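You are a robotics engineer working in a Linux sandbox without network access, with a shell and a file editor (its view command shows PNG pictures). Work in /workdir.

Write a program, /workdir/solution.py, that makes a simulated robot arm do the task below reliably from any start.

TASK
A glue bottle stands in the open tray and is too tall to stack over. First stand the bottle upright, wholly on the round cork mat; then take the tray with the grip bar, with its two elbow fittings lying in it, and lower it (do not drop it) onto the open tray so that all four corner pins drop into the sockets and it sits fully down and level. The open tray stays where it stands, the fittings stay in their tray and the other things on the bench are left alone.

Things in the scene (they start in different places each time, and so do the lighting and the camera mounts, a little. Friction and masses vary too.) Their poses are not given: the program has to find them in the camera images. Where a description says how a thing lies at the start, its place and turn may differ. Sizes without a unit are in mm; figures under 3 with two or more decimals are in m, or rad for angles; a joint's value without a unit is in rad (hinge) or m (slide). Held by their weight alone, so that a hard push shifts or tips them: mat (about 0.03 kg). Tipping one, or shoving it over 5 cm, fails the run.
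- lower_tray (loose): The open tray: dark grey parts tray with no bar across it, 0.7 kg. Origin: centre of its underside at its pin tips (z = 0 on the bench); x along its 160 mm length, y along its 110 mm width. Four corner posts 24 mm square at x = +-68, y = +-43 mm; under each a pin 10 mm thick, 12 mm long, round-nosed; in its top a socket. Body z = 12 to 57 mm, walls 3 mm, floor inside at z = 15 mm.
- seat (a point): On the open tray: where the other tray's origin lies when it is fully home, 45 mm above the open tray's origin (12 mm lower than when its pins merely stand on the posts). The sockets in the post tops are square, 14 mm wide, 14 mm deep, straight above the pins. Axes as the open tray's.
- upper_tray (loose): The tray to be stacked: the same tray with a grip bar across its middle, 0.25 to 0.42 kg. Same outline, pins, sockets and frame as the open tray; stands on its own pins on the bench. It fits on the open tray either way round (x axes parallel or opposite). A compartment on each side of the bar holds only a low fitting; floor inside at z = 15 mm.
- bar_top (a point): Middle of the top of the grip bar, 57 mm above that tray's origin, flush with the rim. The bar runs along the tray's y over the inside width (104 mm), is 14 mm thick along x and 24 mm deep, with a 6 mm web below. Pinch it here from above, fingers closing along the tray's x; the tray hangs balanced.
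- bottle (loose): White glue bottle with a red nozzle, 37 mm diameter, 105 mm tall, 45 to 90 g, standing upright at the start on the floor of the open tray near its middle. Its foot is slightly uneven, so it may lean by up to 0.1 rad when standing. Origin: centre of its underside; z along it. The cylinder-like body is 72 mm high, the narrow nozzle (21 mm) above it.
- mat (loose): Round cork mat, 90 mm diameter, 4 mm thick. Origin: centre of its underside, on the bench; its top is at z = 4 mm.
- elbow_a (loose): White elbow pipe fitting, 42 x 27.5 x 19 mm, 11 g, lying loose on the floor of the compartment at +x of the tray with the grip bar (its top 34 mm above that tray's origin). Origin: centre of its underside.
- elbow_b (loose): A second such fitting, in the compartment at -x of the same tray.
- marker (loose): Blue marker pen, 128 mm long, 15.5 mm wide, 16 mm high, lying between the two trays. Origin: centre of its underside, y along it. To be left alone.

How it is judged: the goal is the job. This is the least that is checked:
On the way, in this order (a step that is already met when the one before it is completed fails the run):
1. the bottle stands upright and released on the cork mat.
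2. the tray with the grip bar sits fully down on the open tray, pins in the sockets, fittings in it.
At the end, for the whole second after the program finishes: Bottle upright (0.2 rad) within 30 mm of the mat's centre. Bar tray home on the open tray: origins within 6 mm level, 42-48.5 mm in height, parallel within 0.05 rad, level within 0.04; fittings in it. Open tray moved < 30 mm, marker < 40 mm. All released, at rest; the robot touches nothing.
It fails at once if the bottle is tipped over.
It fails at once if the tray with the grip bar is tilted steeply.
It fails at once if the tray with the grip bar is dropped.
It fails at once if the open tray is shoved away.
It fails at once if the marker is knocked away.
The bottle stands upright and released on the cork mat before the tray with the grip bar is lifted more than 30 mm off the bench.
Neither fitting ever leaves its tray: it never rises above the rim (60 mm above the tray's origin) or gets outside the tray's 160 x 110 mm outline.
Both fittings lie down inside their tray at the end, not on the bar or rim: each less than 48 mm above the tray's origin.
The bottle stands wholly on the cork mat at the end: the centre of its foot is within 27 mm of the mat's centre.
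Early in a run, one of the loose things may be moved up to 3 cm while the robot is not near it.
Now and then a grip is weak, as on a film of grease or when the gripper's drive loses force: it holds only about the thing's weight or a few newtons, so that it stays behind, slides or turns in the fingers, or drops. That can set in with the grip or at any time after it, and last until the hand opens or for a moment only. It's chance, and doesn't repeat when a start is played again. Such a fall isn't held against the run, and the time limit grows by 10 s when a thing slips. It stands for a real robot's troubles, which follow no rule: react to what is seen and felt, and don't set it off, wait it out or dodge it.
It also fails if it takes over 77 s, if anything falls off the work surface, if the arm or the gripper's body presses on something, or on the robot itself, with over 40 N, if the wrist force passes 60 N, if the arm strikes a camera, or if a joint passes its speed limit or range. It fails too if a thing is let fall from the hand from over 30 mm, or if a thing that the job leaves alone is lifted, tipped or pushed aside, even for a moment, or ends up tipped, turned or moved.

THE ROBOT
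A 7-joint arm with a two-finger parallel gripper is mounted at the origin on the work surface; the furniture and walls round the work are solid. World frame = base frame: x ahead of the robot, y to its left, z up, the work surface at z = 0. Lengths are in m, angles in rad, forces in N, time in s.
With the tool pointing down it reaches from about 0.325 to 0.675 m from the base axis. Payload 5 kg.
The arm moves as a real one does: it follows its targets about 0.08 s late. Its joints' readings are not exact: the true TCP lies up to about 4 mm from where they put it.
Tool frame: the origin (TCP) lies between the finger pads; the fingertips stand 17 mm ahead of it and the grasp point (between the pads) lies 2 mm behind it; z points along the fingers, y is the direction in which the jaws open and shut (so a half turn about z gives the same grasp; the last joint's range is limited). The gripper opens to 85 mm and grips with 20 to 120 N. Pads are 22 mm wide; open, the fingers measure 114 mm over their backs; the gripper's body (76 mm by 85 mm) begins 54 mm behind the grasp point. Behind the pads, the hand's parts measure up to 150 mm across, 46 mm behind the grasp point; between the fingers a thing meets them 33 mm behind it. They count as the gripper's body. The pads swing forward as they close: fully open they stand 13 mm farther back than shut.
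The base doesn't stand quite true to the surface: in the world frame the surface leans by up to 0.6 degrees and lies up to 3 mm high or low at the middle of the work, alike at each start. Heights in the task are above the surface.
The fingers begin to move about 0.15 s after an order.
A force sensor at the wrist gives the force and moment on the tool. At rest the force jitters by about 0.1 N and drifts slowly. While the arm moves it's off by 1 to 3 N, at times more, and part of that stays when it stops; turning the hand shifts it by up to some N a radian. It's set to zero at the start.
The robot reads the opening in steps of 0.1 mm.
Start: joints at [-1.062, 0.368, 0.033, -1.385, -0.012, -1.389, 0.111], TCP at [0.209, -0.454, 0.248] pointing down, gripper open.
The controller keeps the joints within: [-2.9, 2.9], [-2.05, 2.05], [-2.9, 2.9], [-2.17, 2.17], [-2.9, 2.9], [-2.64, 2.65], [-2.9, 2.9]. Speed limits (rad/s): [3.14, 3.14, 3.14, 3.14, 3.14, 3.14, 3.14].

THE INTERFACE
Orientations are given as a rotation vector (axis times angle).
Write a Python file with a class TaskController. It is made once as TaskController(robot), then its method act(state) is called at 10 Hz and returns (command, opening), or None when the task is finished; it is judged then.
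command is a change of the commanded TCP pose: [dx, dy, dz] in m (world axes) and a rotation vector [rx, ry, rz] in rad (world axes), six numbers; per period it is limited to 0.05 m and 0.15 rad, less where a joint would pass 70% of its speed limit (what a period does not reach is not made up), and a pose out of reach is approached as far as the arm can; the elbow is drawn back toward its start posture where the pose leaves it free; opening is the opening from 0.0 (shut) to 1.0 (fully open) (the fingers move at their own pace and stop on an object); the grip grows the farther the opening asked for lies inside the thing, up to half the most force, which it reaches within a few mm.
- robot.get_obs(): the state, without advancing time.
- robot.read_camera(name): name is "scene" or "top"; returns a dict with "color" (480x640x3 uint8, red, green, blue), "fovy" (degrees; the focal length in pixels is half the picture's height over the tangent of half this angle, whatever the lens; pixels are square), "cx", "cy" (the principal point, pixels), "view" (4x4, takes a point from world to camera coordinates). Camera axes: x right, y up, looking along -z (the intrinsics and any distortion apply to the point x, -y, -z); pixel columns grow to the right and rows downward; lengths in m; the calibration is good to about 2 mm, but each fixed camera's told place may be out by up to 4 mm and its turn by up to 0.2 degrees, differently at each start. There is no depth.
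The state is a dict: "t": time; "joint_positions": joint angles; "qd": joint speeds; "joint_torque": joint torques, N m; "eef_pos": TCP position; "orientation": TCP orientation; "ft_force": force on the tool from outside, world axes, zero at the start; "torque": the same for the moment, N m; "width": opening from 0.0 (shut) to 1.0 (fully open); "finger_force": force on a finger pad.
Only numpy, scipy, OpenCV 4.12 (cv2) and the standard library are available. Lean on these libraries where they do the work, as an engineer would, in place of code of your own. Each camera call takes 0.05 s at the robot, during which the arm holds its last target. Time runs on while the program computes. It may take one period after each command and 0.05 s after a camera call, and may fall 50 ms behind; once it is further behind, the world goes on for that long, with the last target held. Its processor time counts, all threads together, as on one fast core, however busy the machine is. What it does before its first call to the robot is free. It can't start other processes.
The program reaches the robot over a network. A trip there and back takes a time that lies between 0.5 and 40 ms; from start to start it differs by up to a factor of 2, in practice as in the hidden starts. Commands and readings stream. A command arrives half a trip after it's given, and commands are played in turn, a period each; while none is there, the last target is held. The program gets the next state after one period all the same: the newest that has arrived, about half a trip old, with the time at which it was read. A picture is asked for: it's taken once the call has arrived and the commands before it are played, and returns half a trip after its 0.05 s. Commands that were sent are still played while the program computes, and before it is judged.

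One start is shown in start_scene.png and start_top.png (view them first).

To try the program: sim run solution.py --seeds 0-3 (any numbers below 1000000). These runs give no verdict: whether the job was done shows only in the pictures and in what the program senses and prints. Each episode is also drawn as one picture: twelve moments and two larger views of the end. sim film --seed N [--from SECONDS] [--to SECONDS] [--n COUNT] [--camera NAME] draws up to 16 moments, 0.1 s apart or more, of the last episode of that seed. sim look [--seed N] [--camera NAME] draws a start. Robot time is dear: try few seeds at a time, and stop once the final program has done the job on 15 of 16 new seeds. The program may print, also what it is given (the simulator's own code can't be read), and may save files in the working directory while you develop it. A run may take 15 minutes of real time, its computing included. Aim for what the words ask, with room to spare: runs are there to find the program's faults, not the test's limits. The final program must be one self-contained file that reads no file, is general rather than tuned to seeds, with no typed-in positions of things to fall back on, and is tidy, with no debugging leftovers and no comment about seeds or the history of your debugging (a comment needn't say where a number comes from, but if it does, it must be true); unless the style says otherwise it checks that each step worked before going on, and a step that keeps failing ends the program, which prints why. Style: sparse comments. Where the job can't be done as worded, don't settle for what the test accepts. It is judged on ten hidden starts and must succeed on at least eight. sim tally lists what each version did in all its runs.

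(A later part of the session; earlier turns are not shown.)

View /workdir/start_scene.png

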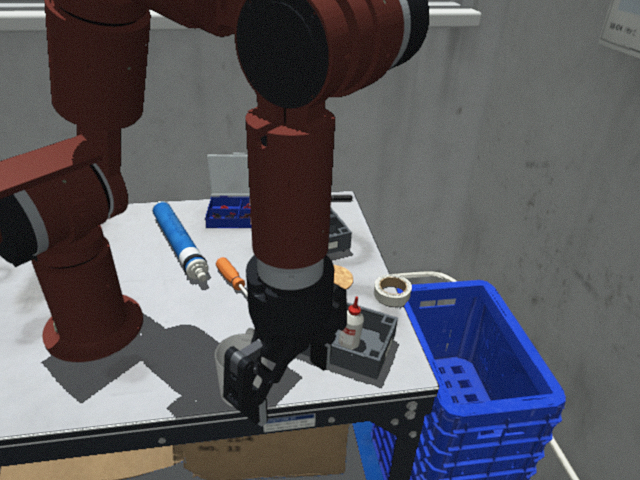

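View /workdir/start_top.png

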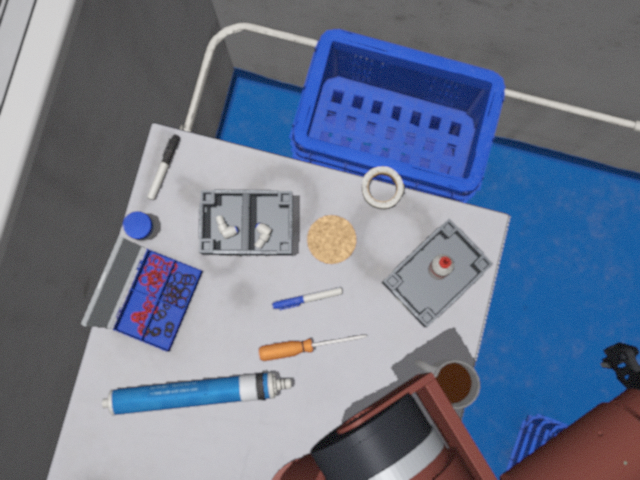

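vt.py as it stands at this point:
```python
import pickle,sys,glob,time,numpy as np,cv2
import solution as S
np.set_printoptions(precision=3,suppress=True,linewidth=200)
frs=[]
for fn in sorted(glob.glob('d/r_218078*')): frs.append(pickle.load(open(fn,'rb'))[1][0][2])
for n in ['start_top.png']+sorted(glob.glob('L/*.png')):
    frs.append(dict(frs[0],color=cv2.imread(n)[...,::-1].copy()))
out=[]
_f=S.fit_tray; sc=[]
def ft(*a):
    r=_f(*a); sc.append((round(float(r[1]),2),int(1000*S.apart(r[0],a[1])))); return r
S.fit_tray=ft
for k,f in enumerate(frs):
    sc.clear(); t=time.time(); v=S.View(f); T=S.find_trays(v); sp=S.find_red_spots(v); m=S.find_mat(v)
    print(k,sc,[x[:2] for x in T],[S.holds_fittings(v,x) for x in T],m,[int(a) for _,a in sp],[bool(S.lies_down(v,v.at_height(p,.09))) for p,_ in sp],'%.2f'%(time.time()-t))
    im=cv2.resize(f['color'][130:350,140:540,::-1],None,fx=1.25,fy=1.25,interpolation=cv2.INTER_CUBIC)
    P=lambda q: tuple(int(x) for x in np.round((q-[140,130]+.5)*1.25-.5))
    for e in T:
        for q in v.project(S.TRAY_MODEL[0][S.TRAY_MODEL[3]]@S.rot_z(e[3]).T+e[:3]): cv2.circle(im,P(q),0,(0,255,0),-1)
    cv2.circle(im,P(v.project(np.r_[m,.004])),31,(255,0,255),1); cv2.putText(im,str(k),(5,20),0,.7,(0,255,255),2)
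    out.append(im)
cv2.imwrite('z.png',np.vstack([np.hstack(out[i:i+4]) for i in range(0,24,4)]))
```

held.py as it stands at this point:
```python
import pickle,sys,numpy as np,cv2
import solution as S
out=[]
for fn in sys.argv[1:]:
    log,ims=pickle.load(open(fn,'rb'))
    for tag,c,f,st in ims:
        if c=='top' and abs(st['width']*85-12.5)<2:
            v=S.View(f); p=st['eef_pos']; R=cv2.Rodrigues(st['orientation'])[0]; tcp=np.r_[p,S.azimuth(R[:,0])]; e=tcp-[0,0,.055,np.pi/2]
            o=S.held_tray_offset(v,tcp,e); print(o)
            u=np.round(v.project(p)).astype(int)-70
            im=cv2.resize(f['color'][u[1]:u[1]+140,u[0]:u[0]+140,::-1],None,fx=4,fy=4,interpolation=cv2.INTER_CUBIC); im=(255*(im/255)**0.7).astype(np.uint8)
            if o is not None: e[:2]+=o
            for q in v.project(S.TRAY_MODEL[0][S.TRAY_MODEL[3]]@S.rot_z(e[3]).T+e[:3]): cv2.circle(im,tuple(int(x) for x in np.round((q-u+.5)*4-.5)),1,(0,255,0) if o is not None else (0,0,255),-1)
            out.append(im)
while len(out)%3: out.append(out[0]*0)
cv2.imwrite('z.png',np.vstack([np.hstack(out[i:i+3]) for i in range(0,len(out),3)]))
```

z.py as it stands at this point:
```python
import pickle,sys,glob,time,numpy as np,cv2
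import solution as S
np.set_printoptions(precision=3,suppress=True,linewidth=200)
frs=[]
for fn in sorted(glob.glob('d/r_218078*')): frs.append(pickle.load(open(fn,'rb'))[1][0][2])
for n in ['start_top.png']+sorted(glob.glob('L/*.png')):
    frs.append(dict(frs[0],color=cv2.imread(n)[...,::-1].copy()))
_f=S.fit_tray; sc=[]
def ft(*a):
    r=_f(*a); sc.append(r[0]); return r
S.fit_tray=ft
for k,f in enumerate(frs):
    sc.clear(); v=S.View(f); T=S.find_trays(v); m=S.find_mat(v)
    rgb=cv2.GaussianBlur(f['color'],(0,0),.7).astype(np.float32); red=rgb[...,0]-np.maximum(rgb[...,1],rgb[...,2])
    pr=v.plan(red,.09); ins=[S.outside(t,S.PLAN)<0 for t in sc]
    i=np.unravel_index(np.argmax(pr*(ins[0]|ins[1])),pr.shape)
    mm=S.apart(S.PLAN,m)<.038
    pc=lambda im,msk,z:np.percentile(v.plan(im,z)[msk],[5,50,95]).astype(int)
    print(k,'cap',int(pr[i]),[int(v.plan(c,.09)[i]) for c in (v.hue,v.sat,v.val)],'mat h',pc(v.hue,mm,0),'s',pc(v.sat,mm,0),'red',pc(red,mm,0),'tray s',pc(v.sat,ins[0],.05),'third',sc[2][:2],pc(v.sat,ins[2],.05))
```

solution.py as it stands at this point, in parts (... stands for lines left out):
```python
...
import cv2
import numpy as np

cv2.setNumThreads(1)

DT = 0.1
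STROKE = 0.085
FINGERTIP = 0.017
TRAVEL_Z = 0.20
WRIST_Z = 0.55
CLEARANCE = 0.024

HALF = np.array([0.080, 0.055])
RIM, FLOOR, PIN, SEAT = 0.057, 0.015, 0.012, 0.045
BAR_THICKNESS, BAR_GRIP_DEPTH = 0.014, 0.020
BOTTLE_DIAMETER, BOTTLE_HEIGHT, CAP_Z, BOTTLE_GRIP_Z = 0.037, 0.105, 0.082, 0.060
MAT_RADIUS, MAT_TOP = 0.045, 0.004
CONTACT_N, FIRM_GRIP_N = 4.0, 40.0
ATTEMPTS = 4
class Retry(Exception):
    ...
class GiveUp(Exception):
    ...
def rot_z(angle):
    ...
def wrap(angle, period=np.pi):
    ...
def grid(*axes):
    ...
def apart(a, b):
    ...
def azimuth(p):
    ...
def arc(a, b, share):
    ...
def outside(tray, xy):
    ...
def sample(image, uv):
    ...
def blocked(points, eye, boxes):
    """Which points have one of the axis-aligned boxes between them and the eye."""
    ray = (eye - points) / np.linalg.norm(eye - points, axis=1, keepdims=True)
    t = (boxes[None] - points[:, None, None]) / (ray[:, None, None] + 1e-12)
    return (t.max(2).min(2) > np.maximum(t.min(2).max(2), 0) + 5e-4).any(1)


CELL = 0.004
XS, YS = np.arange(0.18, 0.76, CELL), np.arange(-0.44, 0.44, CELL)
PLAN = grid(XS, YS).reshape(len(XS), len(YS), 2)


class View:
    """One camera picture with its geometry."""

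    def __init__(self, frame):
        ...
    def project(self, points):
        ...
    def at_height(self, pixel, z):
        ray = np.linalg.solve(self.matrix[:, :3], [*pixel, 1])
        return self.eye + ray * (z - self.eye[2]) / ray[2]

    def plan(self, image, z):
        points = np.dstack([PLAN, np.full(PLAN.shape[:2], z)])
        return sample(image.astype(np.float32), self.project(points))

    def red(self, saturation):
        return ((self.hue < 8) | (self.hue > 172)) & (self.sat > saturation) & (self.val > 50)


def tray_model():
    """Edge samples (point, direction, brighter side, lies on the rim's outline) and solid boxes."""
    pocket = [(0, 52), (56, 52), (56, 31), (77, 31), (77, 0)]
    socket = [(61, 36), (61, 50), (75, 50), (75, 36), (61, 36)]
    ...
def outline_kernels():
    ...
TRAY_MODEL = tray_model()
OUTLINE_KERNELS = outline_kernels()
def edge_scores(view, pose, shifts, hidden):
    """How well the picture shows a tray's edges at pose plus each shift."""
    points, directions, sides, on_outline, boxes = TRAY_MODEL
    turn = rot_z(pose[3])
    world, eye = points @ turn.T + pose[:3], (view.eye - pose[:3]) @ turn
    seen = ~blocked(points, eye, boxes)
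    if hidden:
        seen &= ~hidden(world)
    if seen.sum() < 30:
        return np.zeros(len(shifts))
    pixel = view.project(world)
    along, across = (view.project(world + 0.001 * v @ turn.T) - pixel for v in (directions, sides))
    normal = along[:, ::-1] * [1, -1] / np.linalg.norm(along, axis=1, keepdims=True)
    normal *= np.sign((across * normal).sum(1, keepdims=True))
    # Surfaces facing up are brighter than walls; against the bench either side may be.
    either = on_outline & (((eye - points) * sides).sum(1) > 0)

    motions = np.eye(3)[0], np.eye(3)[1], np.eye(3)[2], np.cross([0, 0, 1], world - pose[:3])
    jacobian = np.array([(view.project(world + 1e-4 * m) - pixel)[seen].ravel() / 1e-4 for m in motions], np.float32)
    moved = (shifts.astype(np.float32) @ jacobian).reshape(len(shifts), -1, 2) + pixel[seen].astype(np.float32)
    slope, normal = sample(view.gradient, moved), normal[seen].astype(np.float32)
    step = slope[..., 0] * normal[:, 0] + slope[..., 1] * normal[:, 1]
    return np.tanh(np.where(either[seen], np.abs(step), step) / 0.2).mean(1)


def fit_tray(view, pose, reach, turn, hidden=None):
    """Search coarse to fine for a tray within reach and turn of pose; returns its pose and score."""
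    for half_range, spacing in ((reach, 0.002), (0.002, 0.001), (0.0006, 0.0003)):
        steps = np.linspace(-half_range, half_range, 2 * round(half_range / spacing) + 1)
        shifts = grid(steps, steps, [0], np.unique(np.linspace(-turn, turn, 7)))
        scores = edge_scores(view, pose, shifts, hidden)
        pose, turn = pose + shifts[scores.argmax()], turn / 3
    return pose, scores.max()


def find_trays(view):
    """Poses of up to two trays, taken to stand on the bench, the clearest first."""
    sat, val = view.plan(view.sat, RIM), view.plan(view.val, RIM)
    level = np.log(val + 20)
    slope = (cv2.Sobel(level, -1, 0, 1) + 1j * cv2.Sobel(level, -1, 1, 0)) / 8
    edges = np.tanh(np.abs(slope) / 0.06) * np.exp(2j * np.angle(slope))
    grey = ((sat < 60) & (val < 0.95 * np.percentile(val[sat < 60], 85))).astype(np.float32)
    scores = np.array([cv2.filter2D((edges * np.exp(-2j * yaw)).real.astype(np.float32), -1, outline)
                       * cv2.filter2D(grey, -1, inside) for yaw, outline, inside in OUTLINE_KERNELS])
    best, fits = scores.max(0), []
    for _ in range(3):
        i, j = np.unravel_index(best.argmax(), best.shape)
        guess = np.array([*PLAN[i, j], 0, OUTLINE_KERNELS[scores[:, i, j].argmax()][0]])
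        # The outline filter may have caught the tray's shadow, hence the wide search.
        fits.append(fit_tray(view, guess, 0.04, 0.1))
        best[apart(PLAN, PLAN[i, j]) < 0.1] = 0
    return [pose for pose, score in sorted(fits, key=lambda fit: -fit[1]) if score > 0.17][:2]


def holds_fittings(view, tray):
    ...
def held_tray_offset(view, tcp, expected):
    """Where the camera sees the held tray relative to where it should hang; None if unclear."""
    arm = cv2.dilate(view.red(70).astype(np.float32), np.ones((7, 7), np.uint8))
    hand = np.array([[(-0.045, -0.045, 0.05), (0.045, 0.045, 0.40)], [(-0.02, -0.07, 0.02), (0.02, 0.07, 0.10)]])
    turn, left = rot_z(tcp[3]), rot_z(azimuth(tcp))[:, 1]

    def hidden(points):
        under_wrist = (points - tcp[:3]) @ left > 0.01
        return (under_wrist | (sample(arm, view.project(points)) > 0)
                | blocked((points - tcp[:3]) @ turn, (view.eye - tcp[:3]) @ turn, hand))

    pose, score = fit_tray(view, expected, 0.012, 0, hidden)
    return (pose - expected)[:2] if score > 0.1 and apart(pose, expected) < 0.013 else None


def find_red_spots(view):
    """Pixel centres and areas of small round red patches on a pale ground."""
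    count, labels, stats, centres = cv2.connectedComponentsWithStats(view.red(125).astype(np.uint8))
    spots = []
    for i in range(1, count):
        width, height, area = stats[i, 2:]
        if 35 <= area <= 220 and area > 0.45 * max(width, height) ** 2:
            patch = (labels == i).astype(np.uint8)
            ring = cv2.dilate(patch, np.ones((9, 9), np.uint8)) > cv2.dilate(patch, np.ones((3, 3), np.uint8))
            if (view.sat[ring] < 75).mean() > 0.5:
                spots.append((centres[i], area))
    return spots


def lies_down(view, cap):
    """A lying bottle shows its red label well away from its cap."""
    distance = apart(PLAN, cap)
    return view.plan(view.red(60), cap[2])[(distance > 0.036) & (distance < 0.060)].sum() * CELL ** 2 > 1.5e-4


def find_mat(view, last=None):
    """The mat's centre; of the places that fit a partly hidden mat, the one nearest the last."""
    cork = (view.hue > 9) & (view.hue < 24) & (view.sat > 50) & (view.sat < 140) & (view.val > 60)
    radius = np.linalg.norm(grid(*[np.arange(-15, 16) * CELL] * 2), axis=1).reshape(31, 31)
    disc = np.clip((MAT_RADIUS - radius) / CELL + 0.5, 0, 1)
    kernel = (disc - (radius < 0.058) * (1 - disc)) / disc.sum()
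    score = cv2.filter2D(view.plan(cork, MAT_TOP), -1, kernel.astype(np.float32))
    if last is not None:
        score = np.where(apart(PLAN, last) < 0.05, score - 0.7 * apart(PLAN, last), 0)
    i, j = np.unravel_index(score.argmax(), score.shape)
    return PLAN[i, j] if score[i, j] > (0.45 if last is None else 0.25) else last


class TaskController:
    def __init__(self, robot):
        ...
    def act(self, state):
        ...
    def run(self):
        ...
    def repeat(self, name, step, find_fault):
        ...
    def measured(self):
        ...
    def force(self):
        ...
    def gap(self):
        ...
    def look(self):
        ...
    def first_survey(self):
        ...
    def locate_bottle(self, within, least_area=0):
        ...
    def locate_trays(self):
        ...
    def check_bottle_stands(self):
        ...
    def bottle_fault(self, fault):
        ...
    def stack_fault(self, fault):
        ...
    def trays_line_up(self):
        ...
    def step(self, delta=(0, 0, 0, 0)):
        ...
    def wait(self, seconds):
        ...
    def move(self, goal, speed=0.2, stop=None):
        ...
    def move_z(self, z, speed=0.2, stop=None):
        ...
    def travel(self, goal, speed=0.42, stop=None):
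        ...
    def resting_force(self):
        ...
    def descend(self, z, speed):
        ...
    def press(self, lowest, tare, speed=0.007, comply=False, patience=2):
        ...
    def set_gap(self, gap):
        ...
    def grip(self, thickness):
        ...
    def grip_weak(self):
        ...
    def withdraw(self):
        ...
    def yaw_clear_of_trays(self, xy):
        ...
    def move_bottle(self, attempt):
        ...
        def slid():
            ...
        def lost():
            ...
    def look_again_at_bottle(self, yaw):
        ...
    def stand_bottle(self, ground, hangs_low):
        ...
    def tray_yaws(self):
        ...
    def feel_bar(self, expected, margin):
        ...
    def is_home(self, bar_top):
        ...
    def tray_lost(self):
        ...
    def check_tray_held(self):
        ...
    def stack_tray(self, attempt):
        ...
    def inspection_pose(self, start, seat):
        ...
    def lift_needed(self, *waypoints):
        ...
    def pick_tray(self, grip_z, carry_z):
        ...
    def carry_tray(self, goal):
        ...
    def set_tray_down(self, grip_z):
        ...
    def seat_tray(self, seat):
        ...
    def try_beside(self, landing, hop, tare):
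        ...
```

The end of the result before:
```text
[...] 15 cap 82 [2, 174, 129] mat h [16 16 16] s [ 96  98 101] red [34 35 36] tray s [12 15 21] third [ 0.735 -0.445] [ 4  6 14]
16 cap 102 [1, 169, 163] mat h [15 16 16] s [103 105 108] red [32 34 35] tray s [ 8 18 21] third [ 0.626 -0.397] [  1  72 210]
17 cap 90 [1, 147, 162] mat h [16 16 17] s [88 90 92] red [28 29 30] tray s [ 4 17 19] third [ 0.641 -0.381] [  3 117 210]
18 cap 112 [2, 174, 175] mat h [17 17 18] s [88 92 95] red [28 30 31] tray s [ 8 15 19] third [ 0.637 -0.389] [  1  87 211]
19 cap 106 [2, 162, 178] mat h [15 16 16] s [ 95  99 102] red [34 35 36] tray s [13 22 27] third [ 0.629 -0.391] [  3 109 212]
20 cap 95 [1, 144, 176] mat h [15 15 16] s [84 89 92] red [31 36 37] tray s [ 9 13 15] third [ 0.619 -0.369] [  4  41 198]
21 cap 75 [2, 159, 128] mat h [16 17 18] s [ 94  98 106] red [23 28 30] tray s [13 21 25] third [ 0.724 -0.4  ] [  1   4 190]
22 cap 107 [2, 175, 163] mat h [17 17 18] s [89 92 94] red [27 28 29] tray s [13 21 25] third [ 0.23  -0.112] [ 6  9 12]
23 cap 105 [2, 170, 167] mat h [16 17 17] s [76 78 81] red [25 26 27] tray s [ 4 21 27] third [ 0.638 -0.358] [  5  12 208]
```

```bash
cd /workdir; cat > ed.py <<'E'
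s=open('solution.py').read()
def rep(a,b):
    global s
    assert s.count(a)==1,(s.count(a),a)
    s=s.replace(a,b)
def between(a,b,new):
    global s
    i=s.index(a); j=s.index(b,i) if b else len(s)
    s=s[:i]+new+s[j:]
def save(): open('solution.py','w').write(s)
E
python3 - <<'E'
from ed import *
rep('''    def red(self, saturation):
        return ((self.hue < 8) | (self.hue > 172)) & (self.sat > saturation) & (self.val > 50)
''','''    def red(self, chroma):
        return ((self.hue < 9) | (self.hue > 171)) & (self.sat * (self.val / 255) > chroma)
''')
rep("view.red(70)","view.red(18)")
rep("view.red(125)","view.red(52)")
rep("view.red(60)","view.red(25)")
rep("(view.sat > 50) & (view.sat < 140) & (view.val > 60)","(view.sat > 42) & (view.sat < 140) & (view.val > 50)")
rep("best, fits = scores.max(0), []","best, fits = scores.max(0) * (np.linalg.norm(PLAN, axis=2) < REACH), []")
rep("TRAVEL_Z = 0.20","REACH = 0.675\nTRAVEL_Z = 0.20")
rep("XS, YS = np.arange(0.18, 0.76, CELL)","XS, YS = np.arange(0.18, 0.76, CELL)")
save()
E
python3 vt.py | cut -c 1-190; python3 held.py d/r_218078*.pkl
```

```text
0 [(0.33, 3), (0.4, 3), (0.2, 8)] [array([ 0.442, -0.243]), array([0.459, 0.142])] [True, False] [0.568 0.056] [105] [False] 5.37
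1 [(0.38, 0), (0.37, 3), (0.08, 42)] [array([0.477, 0.081]), array([ 0.383, -0.195])] [True, False] [0.572 0.08 ] [115] [False] 2.57
2 [(0.38, 1), (0.34, 24), (0.08, 46)] [array([0.461, 0.045]), array([ 0.426, -0.164])] [False, True] [0.5   0.208] [110] [False] 1.44
3 [(0.41, 4), (0.37, 2), (0.1, 41)] [array([0.484, 0.118]), array([ 0.391, -0.216])] [True, False] [ 0.456 -0.032] [113] [False] 4.91
4 [(0.29, 2), (0.31, 0), (0.11, 38)] [array([ 0.42 , -0.188]), array([0.47 , 0.029])] [True, False] [0.568 0.116] [94] [False] 4.75
5 [(0.27, 1), (0.27, 3), (0.07, 43)] [array([0.415, 0.121]), array([ 0.392, -0.135])] [True, False] [0.552 0.048] [114] [False] 6.60
6 [(0.26, 22), (0.36, 1), (0.08, 30)] [array([ 0.464, -0.223]), array([0.451, 0.049])] [True, False] [0.544 0.144] [92] [False] 1.23
7 [(0.42, 5), (0.24, 1), (0.09, 41)] [array([ 0.397, -0.194]), array([0.403, 0.048])] [False, True] [0.544 0.136] [114] [False] 8.83
8 [(0.37, 1), (0.27, 1), (0.07, 12)] [array([ 0.399, -0.247]), array([0.434, 0.033])] [True, False] [0.568 0.112] [109] [False] 1.09
9 [(0.28, 4), (0.38, 3), (0.03, 35)] [array([ 0.431, -0.166]), array([0.48 , 0.037])] [False, True] [0.5  0.18] [108] [False] 6.35
10 [(0.34, 1), (0.39, 3), (0.1, 9)] [array([0.486, 0.082]), array([ 0.405, -0.194])] [True, True] [0.488 0.228] [104] [False] 6.90
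11 [(0.44, 4), (0.25, 6), (0.09, 12)] [array([ 0.423, -0.26 ]), array([0.407, 0.05 ])] [True, False] [0.484 0.2  ] [111] [False] 0.90
12 [(0.44, 2), (0.24, 2), (0.24, 8)] [array([ 0.429, -0.274]), array([0.438, 0.101])] [True, False] [0.572 0.032] [109] [False] 6.46
13 [(0.41, 2), (0.34, 3), (0.07, 45)] [array([ 0.371, -0.209]), array([0.398, 0.138])] [False, True] [0.544 0.14 ] [115] [False] 8.92
14 [(0.28, 2), (0.35, 2), (0.08, 48)] [array([ 0.37 , -0.214]), array([0.447, 0.007])] [True, True] [0.516 0.204] [113] [False] 0.84
15 [(0.22, 2), (0.35, 0), (0.1, 4)] [array([ 0.407, -0.228]), array([ 0.41 , -0.034])] [True, True] [0.568 0.176] [100] [False] 5.65
16 [(0.37, 2), (0.37, 26), (0.03, 32)] [array([0.388, 0.122]), array([ 0.366, -0.222])] [False, True] [0.544 0.052] [110] [False] 8.47
17 [(0.23, 3), (0.24, 3), (0.07, 41)] [array([ 0.417, -0.151]), array([0.425, 0.104])] [False, True] [0.58  0.176] [96] [False] 4.60
18 [(0.28, 6), (0.35, 0), (0.08, 45)] [array([0.476, 0.012]), array([ 0.364, -0.194])] [True, False] [0.508 0.188] [115] [False] 1.15
19 [(0.29, 2), (0.36, 3), (0.08, 42)] [array([0.463, 0.103]), array([ 0.401, -0.166])] [True, False] [0.556 0.176] [115] [False] 19.44
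20 [(0.34, 4), (0.24, 1), (0.13, 37)] [array([0.399, 0.167]), array([ 0.373, -0.209])] [False, True] [0.56  0.084] [112] [False] 1.28
21 [(0.23, 2), (0.35, 3), (0.1, 1)] [array([ 0.412, -0.211]), array([ 0.45 , -0.003])] [True, True] [0.512 0.16 ] [87] [False] 3.61
22 [(0.47, 5), (0.36, 5), (0.13, 37)] [array([ 0.413, -0.233]), array([0.417, 0.154])] [False, True] [0.512 0.048] [109] [False] 1.74
23 [(0.39, 2), (0.28, 1), (0.11, 40)] [array([ 0.407, -0.218]), array([0.452, 0.109])] [True, False] [0.568 0.212] [106] [False] 9.25
[-0.0027 -0.001 ]
[0.0006 0.003 ]
None
[0.0013 0.    ]
```

```bash
cd /workdir; python3 - <<'E'
from ed import *
between("    moved = (shifts.astype","def fit_tray",'''    pixel, normal, either = pixel[seen].astype(np.float32), normal[seen].astype(np.float32), either[seen]
    scores = []
    for chunk in np.array_split(shifts.astype(np.float32), len(shifts) // 60 + 1):
        slope = sample(view.gradient, (chunk @ jacobian).reshape(len(chunk), -1, 2) + pixel)
        step = slope[..., 0] * normal[:, 0] + slope[..., 1] * normal[:, 1]
        scores.append(np.tanh(np.where(either, np.abs(step), step) / 0.2).mean(1))
    return np.concatenate(scores)


''')
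save()
E
python3 z.py | sed -n '1p;13p'; python3 vt.py | awk '{print $NF}' | xargs
```

```text
0 cap 99 [2, 164, 165] mat h [14 14 15] s [93 96 98] red [33 35 36] tray s [11 16 21] third [ 0.198 -0.089] [  8  10 112]
12 cap 96 [2, 168, 157] mat h [18 18 19] s [91 94 97] red [25 26 27] tray s [ 7 23 28] third [0.383 0.3  ] [ 11 116 179]
0.73 0.67 0.67 0.75 0.81 0.73 0.74 0.74 0.80 0.79 0.80 0.70 0.74 0.71 0.69 0.65 0.65 0.69 0.69 0.66 0.63 0.62 0.66 0.62
```

```bash
cd /workdir; python3 - <<'E'
from ed import *
rep("best, fits = scores.max(0) * (np.linalg.norm(PLAN, axis=2) < REACH), []","radius = np.linalg.norm(PLAN, axis=2)\n    best, fits = scores.max(0) * (radius > REACH[0]) * (radius < REACH[1]), []")
rep("REACH = 0.675","REACH = 0.30, 0.675")
rep('''        fits.append(fit_tray(view, guess, 0.04, 0.1))
''','''        pose, score = fit_tray(view, guess, 0.04, 0.1)
        if score > 0.16 and (sat[outside(pose, PLAN) < 0] < 60).mean() > 0.7:
            fits.append((score, pose))
''')
rep('''    return [pose for pose, score in sorted(fits, key=lambda fit: -fit[1]) if score > 0.17][:2]''',
'''    return [pose for _, pose in sorted(fits, key=lambda fit: -fit[0])[:2]]''')
save()
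E
python3 vt.py | cut -c 1-120 | sed 's/array//g'; cat solution.py wrap.txt > dev.py; sim run dev.py --seeds 100,106,111,117
```

```text
0 [(0.33, 3), (0.4, 3), (0.1, 56)] [([ 0.442, -0.243]), ([0.459, 0.142])] [True, False] [0.568 0.056] [105] [F
1 [(0.38, 0), (0.37, 3), (0.08, 42)] [([0.477, 0.081]), ([ 0.383, -0.195])] [True, False] [0.572 0.08 ] [115] 
2 [(0.38, 1), (0.34, 24), (0.08, 46)] [([0.461, 0.045]), ([ 0.426, -0.164])] [False, True] [0.5   0.208] [110]
3 [(0.41, 4), (0.37, 2), (0.1, 41)] [([0.484, 0.118]), ([ 0.391, -0.216])] [True, False] [ 0.456 -0.032] [113]
4 [(0.29, 2), (0.31, 0), (0.11, 38)] [([ 0.42 , -0.188]), ([0.47 , 0.029])] [True, False] [0.568 0.116] [94] [
5 [(0.27, 1), (0.27, 3), (0.07, 43)] [([0.415, 0.121]), ([ 0.392, -0.135])] [True, False] [0.552 0.048] [114] 
6 [(0.26, 22), (0.36, 1), (0.08, 30)] [([ 0.464, -0.223]), ([0.451, 0.049])] [True, False] [0.544 0.144] [92] 
7 [(0.42, 5), (0.24, 1), (0.09, 41)] [([ 0.397, -0.194]), ([0.403, 0.048])] [False, True] [0.544 0.136] [114] 
8 [(0.37, 1), (0.27, 1), (0.07, 12)] [([ 0.399, -0.247]), ([0.434, 0.033])] [True, False] [0.568 0.112] [109] 
9 [(0.28, 4), (0.38, 3), (0.03, 35)] [([ 0.431, -0.166]), ([0.48 , 0.037])] [False, True] [0.5  0.18] [108] [F
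10 [(0.34, 1), (0.39, 3), (0.1, 9)] [([0.486, 0.082]), ([ 0.405, -0.194])] [True, True] [0.488 0.228] [104] [F
11 [(0.44, 4), (0.25, 6), (0.09, 12)] [([ 0.423, -0.26 ]), ([0.407, 0.05 ])] [True, False] [0.484 0.2  ] [111]
12 [(0.44, 2), (0.24, 2), (0.24, 8)] [([ 0.429, -0.274]), ([0.438, 0.101])] [True, False] [0.572 0.032] [109] 
13 [(0.41, 2), (0.34, 3), (0.07, 45)] [([ 0.371, -0.209]), ([0.398, 0.138])] [False, True] [0.544 0.14 ] [115]
14 [(0.28, 2), (0.35, 2), (0.08, 48)] [([ 0.37 , -0.214]), ([0.447, 0.007])] [True, True] [0.516 0.204] [113] 
15 [(0.22, 2), (0.35, 0), (0.1, 4)] [([ 0.407, -0.228]), ([ 0.41 , -0.034])] [True, True] [0.568 0.176] [100] 
16 [(0.37, 2), (0.37, 26), (0.03, 32)] [([0.388, 0.122]), ([ 0.366, -0.222])] [False, True] [0.544 0.052] [110
17 [(0.23, 3), (0.24, 3), (0.07, 41)] [([ 0.417, -0.151]), ([0.425, 0.104])] [False, True] [0.58  0.176] [96] 
18 [(0.28, 6), (0.35, 0), (0.08, 45)] [([0.476, 0.012]), ([ 0.364, -0.194])] [True, False] [0.508 0.188] [115]
19 [(0.29, 2), (0.36, 3), (0.08, 42)] [([0.463, 0.103]), ([ 0.401, -0.166])] [True, False] [0.556 0.176] [115]
20 [(0.34, 4), (0.24, 1), (0.13, 37)] [([0.399, 0.167]), ([ 0.373, -0.209])] [False, True] [0.56  0.084] [112]
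21 [(0.23, 2), (0.35, 3), (0.1, 1)] [([ 0.412, -0.211]), ([ 0.45 , -0.003])] [True, True] [0.512 0.16 ] [87] [
22 [(0.47, 5), (0.36, 5), (0.09, 41)] [([ 0.413, -0.233]), ([0.417, 0.154])] [False, True] [0.512 0.048] [109]
23 [(0.39, 2), (0.28, 1), (0.11, 40)] [([ 0.407, -0.218]), ([0.452, 0.109])] [True, False] [0.568 0.212] [106]
seed 100: ran (59.96 s, 1.2 s of it while the program computed)
  peaks (forces smoothed over 0.04 s; joint_speed as a share of its limit): {'wrist_N': 21.27, 'joint_speed': 0.31}
  printed:
    0.0 look mat [0.576 0.092] bottle None
    first [0.4787 0.0013 0.     1.9931] [ 0.4336 -0.217   0.      1.1188] [0.4918 0.0032 0.015 ] 94
    3.8 look mat [0.576 0.092] bottle [0.4918 0.0032 0.015 ]
    grip None 34.2 58.452769664581865
    8.7 look mat [0.576 0.092] bottle [0.4916 0.0032 0.015 ]
    9.9 look mat [0.576 0.092] bottle [0.576 0.092 0.004]
    17.1 look mat [0.584 0.108] bottle [0.576 0.092 0.004]
    trays [0.4787 0.0013 0.     1.9931] [ 0.4336 -0.217   0.      1.1188]
    Trying to stand the bottle on the mat: it stands off the mat's centre.
    grip None 34.1 57.61877920827828
    23.5 look mat [0.584 0.108] bottle [0.5774 0.0896 0.004 ]
    24.2 look mat [0.584 0.108] bottle [0.584 0.108 0.004]
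    31.5 look mat [0.584 0.108] bottle [0.584 0.108 0.004]
    trays [0.4787 0.0013 0.     1.9931] [ 0.4334 -0.217   0.      1.1188]
    bar top 0.0568
    grip None 12.8 46.577072739601135
    The grip on the bar does not hold; setting the tray down to grip again.
    grip None 12.5 58.444801568984985
    45.5 look mat [0.588 0.112] bottle [0.5783 0.1052 0.004 ]
    held [ 0.4585 -0.0185  0.1355  0.4261] [ 0.4585 -0.0185  0.0817 -1.1447] [ 0.  -2.7]
    seat True [0.4787 0.004  0.0988 0.4223] [ 0.2321 -0.0126 -1.8151  0.192 ]
    bar top 0.1001
    58.2 look mat [0.584 0.108] bottle [0.5783 0.1052 0.004 ]
    trays [0.4787 0.0013 0.     1.9931] [0.4773 0.001  0.045  1.9976]
    Done: the bottle stands on the mat and the tray is home.
    d/r_2189114.pkl
seed 106: ran (45.93 s, 1.48 s of it while the program computed)
  peaks (forces smoothed over 0.04 s; joint_speed as a share of its limit): {'wrist_N': 29.95, 'joint_speed': 0.33}
  printed:
    0.0 look mat [0.5 0.2] bottle None
    first [ 0.4297 -0.22    0.      1.5338] [0.5017 0.0553 0.     2.4871] [ 0.4362 -0.2293  0.015 ] 105
    3.8 look mat [0.528 0.192] bottle [ 0.4362 -0.2293  0.015 ]
    grip None 34.1 58.48853657080326
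    8.6 look mat [0.528 0.192] bottle [ 0.4362 -0.2287  0.015 ]
    11.6 look mat [0.524 0.188] bottle [0.528 0.192 0.004]
    19.3 look mat [0.528 0.192] bottle [0.524 0.188 0.004]
    trays [ 0.4297 -0.22    0.      1.5338] [0.5017 0.0553 0.     2.4871]
    bar top 0.0547
    grip None 12.5 58.59031677246094
    31.5 look mat [0.528 0.192] bottle [0.5231 0.1832 0.004 ]
    held [ 0.5027  0.0272  0.1865 -0.038 ] [ 0.5027  0.0272  0.1348 -1.6088] [ 0.3 -2.6]
    seat True [ 0.4294 -0.2174  0.0967 -0.037 ] [ 0.0288 -0.0608  2.0283  0.0416]
    bar top 0.1017
    44.2 look mat [0.528 0.192] bottle [0.5231 0.1832 0.004 ]
    trays [ 0.4297 -0.22    0.      1.5338] [ 0.4295 -0.2182  0.045   1.536 ]
    Done: the bottle stands on the mat and the tray is home.
    d/r_2189113.pkl
seed 111: ran (44.22 s, 1.38 s of it while the program computed)
  peaks (forces smoothed over 0.04 s; joint_speed as a share of its limit): {'wrist_N': 15.48, 'joint_speed': 0.34}
  printed:
    0.0 look mat [0.588 0.18 ] bottle None
    first [ 0.43   -0.0233  0.      2.1351] [ 0.4246 -0.2144  0.      0.205 ] [ 0.4377 -0.0182  0.015 ] 99
    4.3 look mat [0.588 0.18 ] bottle [ 0.4377 -0.0182  0.015 ]
    grip None 34.0 59.32796206267085
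    9.0 look mat [0.564 0.196] bottle [ 0.4375 -0.0182  0.015 ]
    10.8 look mat [0.56  0.192] bottle [0.564 0.196 0.004]
    18.6 look mat [0.56  0.192] bottle [0.56  0.192 0.004]
    trays [ 0.43   -0.023   0.      2.1351] [ 0.4246 -0.2144  0.      0.205 ]
    bar top 0.0567
    grip None 12.5 58.46582114696503
    29.9 look mat [0.56  0.192] bottle [0.5604 0.1895 0.004 ]
    held [ 0.4176 -0.0431  0.1358  0.5651] [ 0.4176 -0.0431  0.0821 -1.0057] [-3. -2.]
    seat True [ 0.433  -0.021   0.0987  0.5643] [ 0.218   0.0536 -1.5807  0.2415]
    bar top 0.1002
    42.6 look mat [0.56  0.192] bottle [0.5604 0.1895 0.004 ]
    trays [ 0.43   -0.023   0.      2.1351] [ 0.4295 -0.0231  0.045   2.1381]
    Done: the bottle stands on the mat and the tray is home.
    d/r_2189113.pkl
seed 117: ran (40.65 s, 0.92 s of it while the program computed)
  peaks (forces smoothed over 0.04 s; joint_speed as a share of its limit): {'wrist_N': 13.44, 'joint_speed': 0.49}
  printed:
    0.0 look mat [0.508 0.176] bottle None
    first [0.451  0.0087 0.     0.8459] [ 0.4194 -0.2023  0.      0.1346] [0.4427 0.0125 0.015 ] 87
    2.8 look mat [0.508 0.176] bottle [0.4427 0.0125 0.015 ]
    grip None 34.0 59.012152230134234
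    7.0 look mat [0.508 0.176] bottle [0.4427 0.0129 0.015 ]
    8.4 look mat [0.504 0.148] bottle [0.508 0.176 0.004]
    16.1 look mat [0.504 0.152] bottle [0.504 0.148 0.004]
    trays [0.451  0.009  0.     0.8459] [ 0.4194 -0.2023  0.      0.1346]
    bar top 0.0566
    grip None 12.5 58.44990849494934
    26.4 look mat [0.504 0.152] bottle [0.5008 0.1434 0.004 ]
    held [ 0.4433 -0.0142  0.1352 -0.7205] [ 0.4433 -0.0142  0.0816 -2.2913] [-1.3  0.3]
    seat True [ 0.4523  0.0087  0.0986 -0.7249] [ 0.1914 -0.1421 -1.5939  0.1115]
    bar top 0.1000
    38.9 look mat [0.504 0.152] bottle [0.5008 0.1434 0.004 ]
    trays [0.451  0.009  0.     0.8459] [0.45   0.0089 0.045  0.8541]
    Done: the bottle stands on the mat and the tray is home.
    d/r_2189114.pkl
seed 100 drawn, picture: /workdir/pics/film_10_100.png
seed 106 drawn, picture: /workdir/pics/film_10_106.png
seed 111 drawn, picture: /workdir/pics/film_10_111.png
seed 117 drawn, picture: /workdir/pics/film_10_117.png
4 run
```

View /workdir/pics/film_10_106.png

View /workdir/pics/film_10_100.png

```bash
cd /workdir; ls -la d; cat > ph.py <<'E'
import pickle,sys,numpy as np,itertools
log,ims=pickle.load(open(sys.argv[1],'rb'))
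for k,g in itertools.groupby(log,key=lambda r:'/'.join(r[0].split('/')[:3])):
    g=list(g); print('%5.1f %4.1f'%(g[0][1]['t'],g[-1][1]['t']-g[0][1]['t']+.1),k,'Fmax %.1f'%max(np.linalg.norm(r[1]['ft_force']) for r in g))
E
python3 ph.py d/r_2189113.pkl; python3 ph.py d/r_2189114.pkl | tail -1
```

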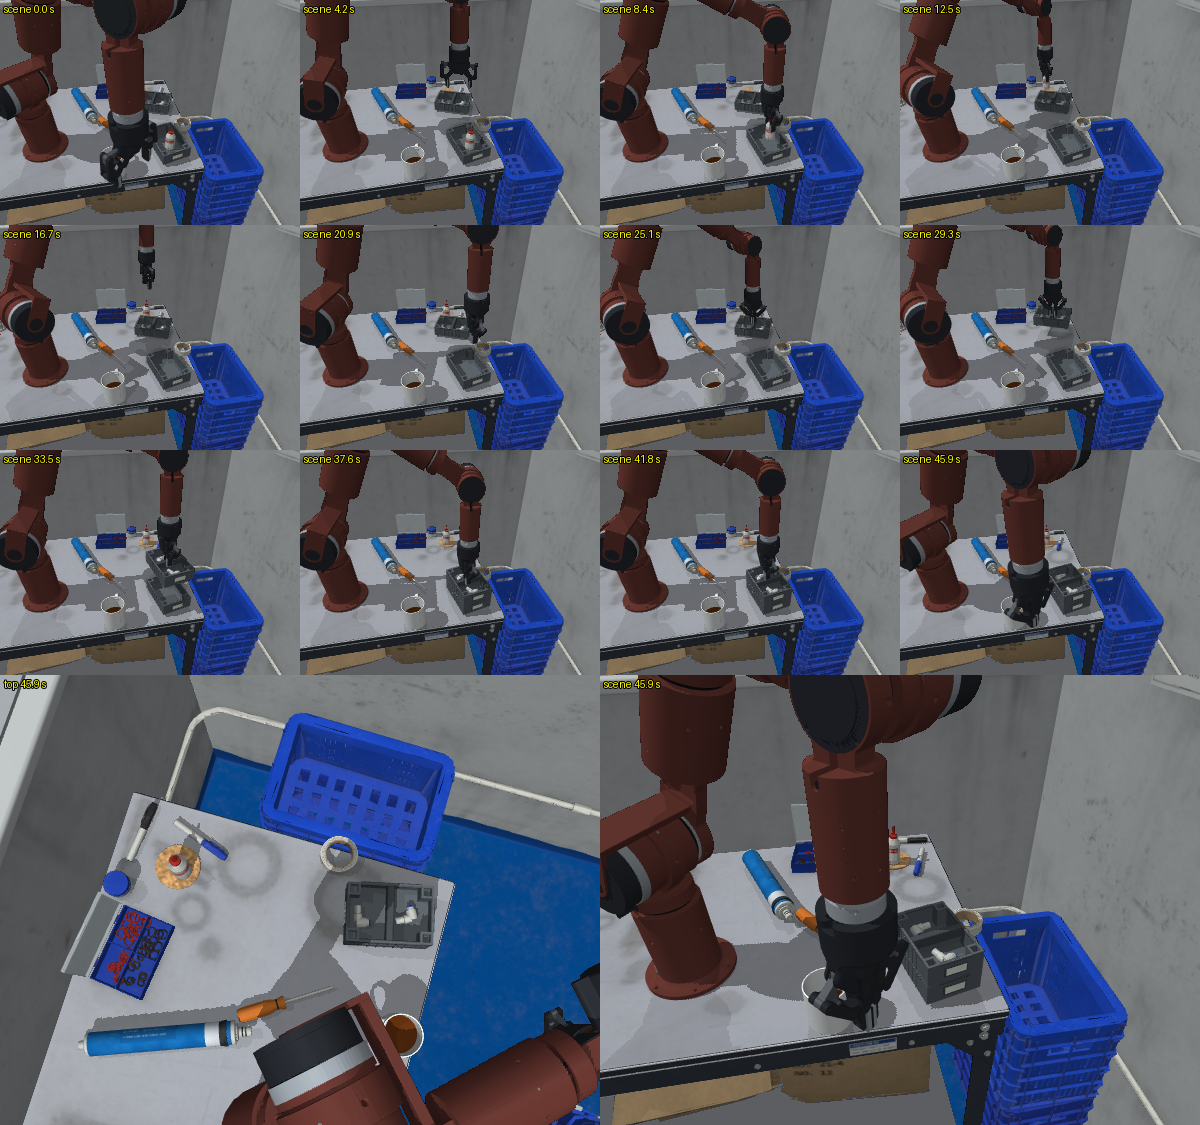

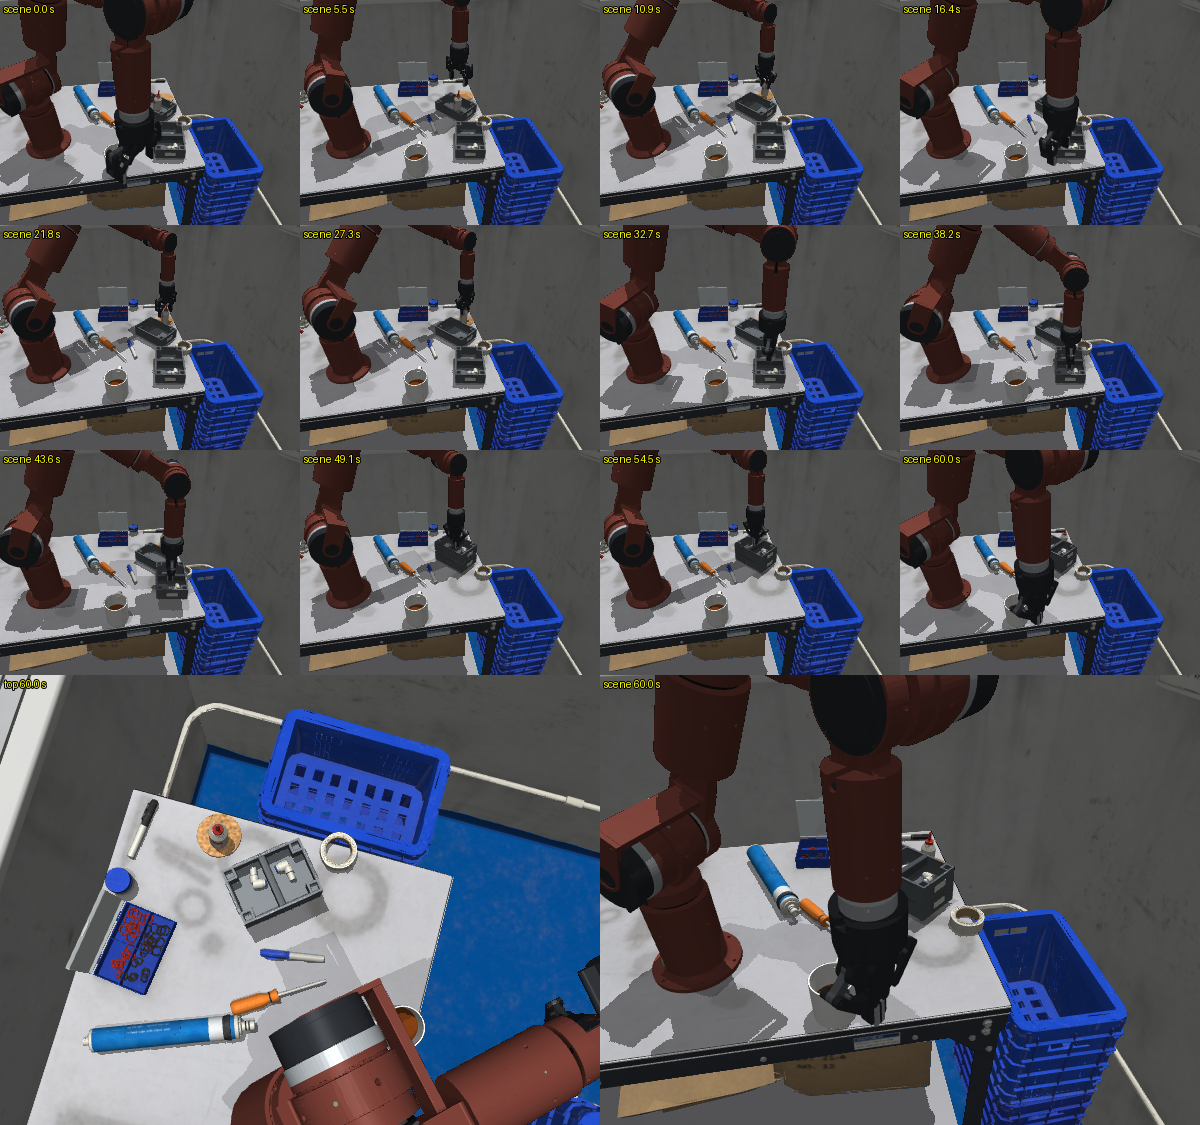

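```text
total 78416
drwxr-xr-x 2 agent agent     4096 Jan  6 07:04 .
drwxr-xr-x 5 agent agent     4096 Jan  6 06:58 ..
-rw-r--r-- 1 agent agent  3687598 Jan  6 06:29 p_2169709.pkl
-rw-r--r-- 1 agent agent  3687598 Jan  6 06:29 p_2169717.pkl
-rw-r--r-- 1 agent agent 33453367 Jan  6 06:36 r_217296.pkl
-rw-r--r-- 1 agent agent  7693558 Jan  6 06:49 r_2180783.pkl
-rw-r--r-- 1 agent agent  6731547 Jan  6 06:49 r_2180785.pkl
-rw-r--r-- 1 agent agent  8721839 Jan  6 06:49 r_2180787.pkl
-rw-r--r-- 1 agent agent  6720885 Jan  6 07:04 r_2189113.pkl
-rw-r--r-- 1 agent agent  9574390 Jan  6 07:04 r_2189114.pkl
  0.0  3.8 move_bottle/look_again_at_bottle/travel Fmax 1.2
  3.8  1.5 move_bottle/travel/move Fmax 1.2
  5.3  0.3 move_bottle/travel/wait Fmax 0.4
  5.6  1.2 move_bottle/descend/move_z Fmax 0.9
  6.8  0.1 move_bottle/wait Fmax 0.2
  6.9  0.9 move_bottle/grip/grip Fmax 11.4
  7.8  0.8 move_bottle/move_z/move Fmax 9.9
  8.6  2.7 move_bottle/travel/move Fmax 1.6
 11.2  0.3 move_bottle/travel/wait Fmax 0.7
 11.6  0.3 move_bottle/move Fmax 0.5
 11.8  0.9 move_bottle/stand_bottle/move_z Fmax 1.0
 12.7  0.4 move_bottle/stand_bottle/resting_force Fmax 0.6
 13.1  2.1 move_bottle/stand_bottle/press Fmax 10.6
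 15.2  0.4 move_bottle/set_gap Fmax 10.5
 15.6  0.8 withdraw/move_z/move Fmax 1.6
 16.4  2.6 withdraw/travel/move Fmax 2.0
 19.0  0.3 withdraw/travel/wait Fmax 1.0
 19.3  2.8 stack_tray/travel/move Fmax 1.9
 22.1  0.3 stack_tray/travel/wait Fmax 0.8
 22.4  3.1 stack_tray/feel_bar/feel_bar Fmax 12.3
 25.5  0.5 stack_tray/pick_tray/set_gap Fmax 0.6
 26.0  1.0 stack_tray/pick_tray/descend Fmax 1.1
 27.0  0.4 stack_tray/pick_tray/resting_force Fmax 0.6
 27.4  0.9 stack_tray/pick_tray/grip Fmax 6.5
 28.3  0.2 stack_tray/pick_tray/move_z Fmax 6.4
 28.5  0.2 stack_tray/pick_tray/wait Fmax 4.7
 28.7  1.3 stack_tray/pick_tray/move_z Fmax 4.8
 30.0  3.5 stack_tray/carry_tray/travel Fmax 5.1
 33.4  4.4 stack_tray/seat_tray/seat_tray Fmax 6.9
 37.8  0.4 stack_tray/set_gap Fmax 31.0
 38.2  0.4 stack_tray/move_z/move Fmax 0.8
 38.6  3.4 stack_tray/feel_bar/feel_bar Fmax 13.7
 42.0  0.6 withdraw/move_z/move Fmax 7.4
 42.6  1.3 withdraw/travel/move Fmax 1.8
 43.9  0.3 withdraw/travel/wait Fmax 1.2
 44.2  0.1  Fmax 0.3
 58.2  0.1  Fmax 0.4
```

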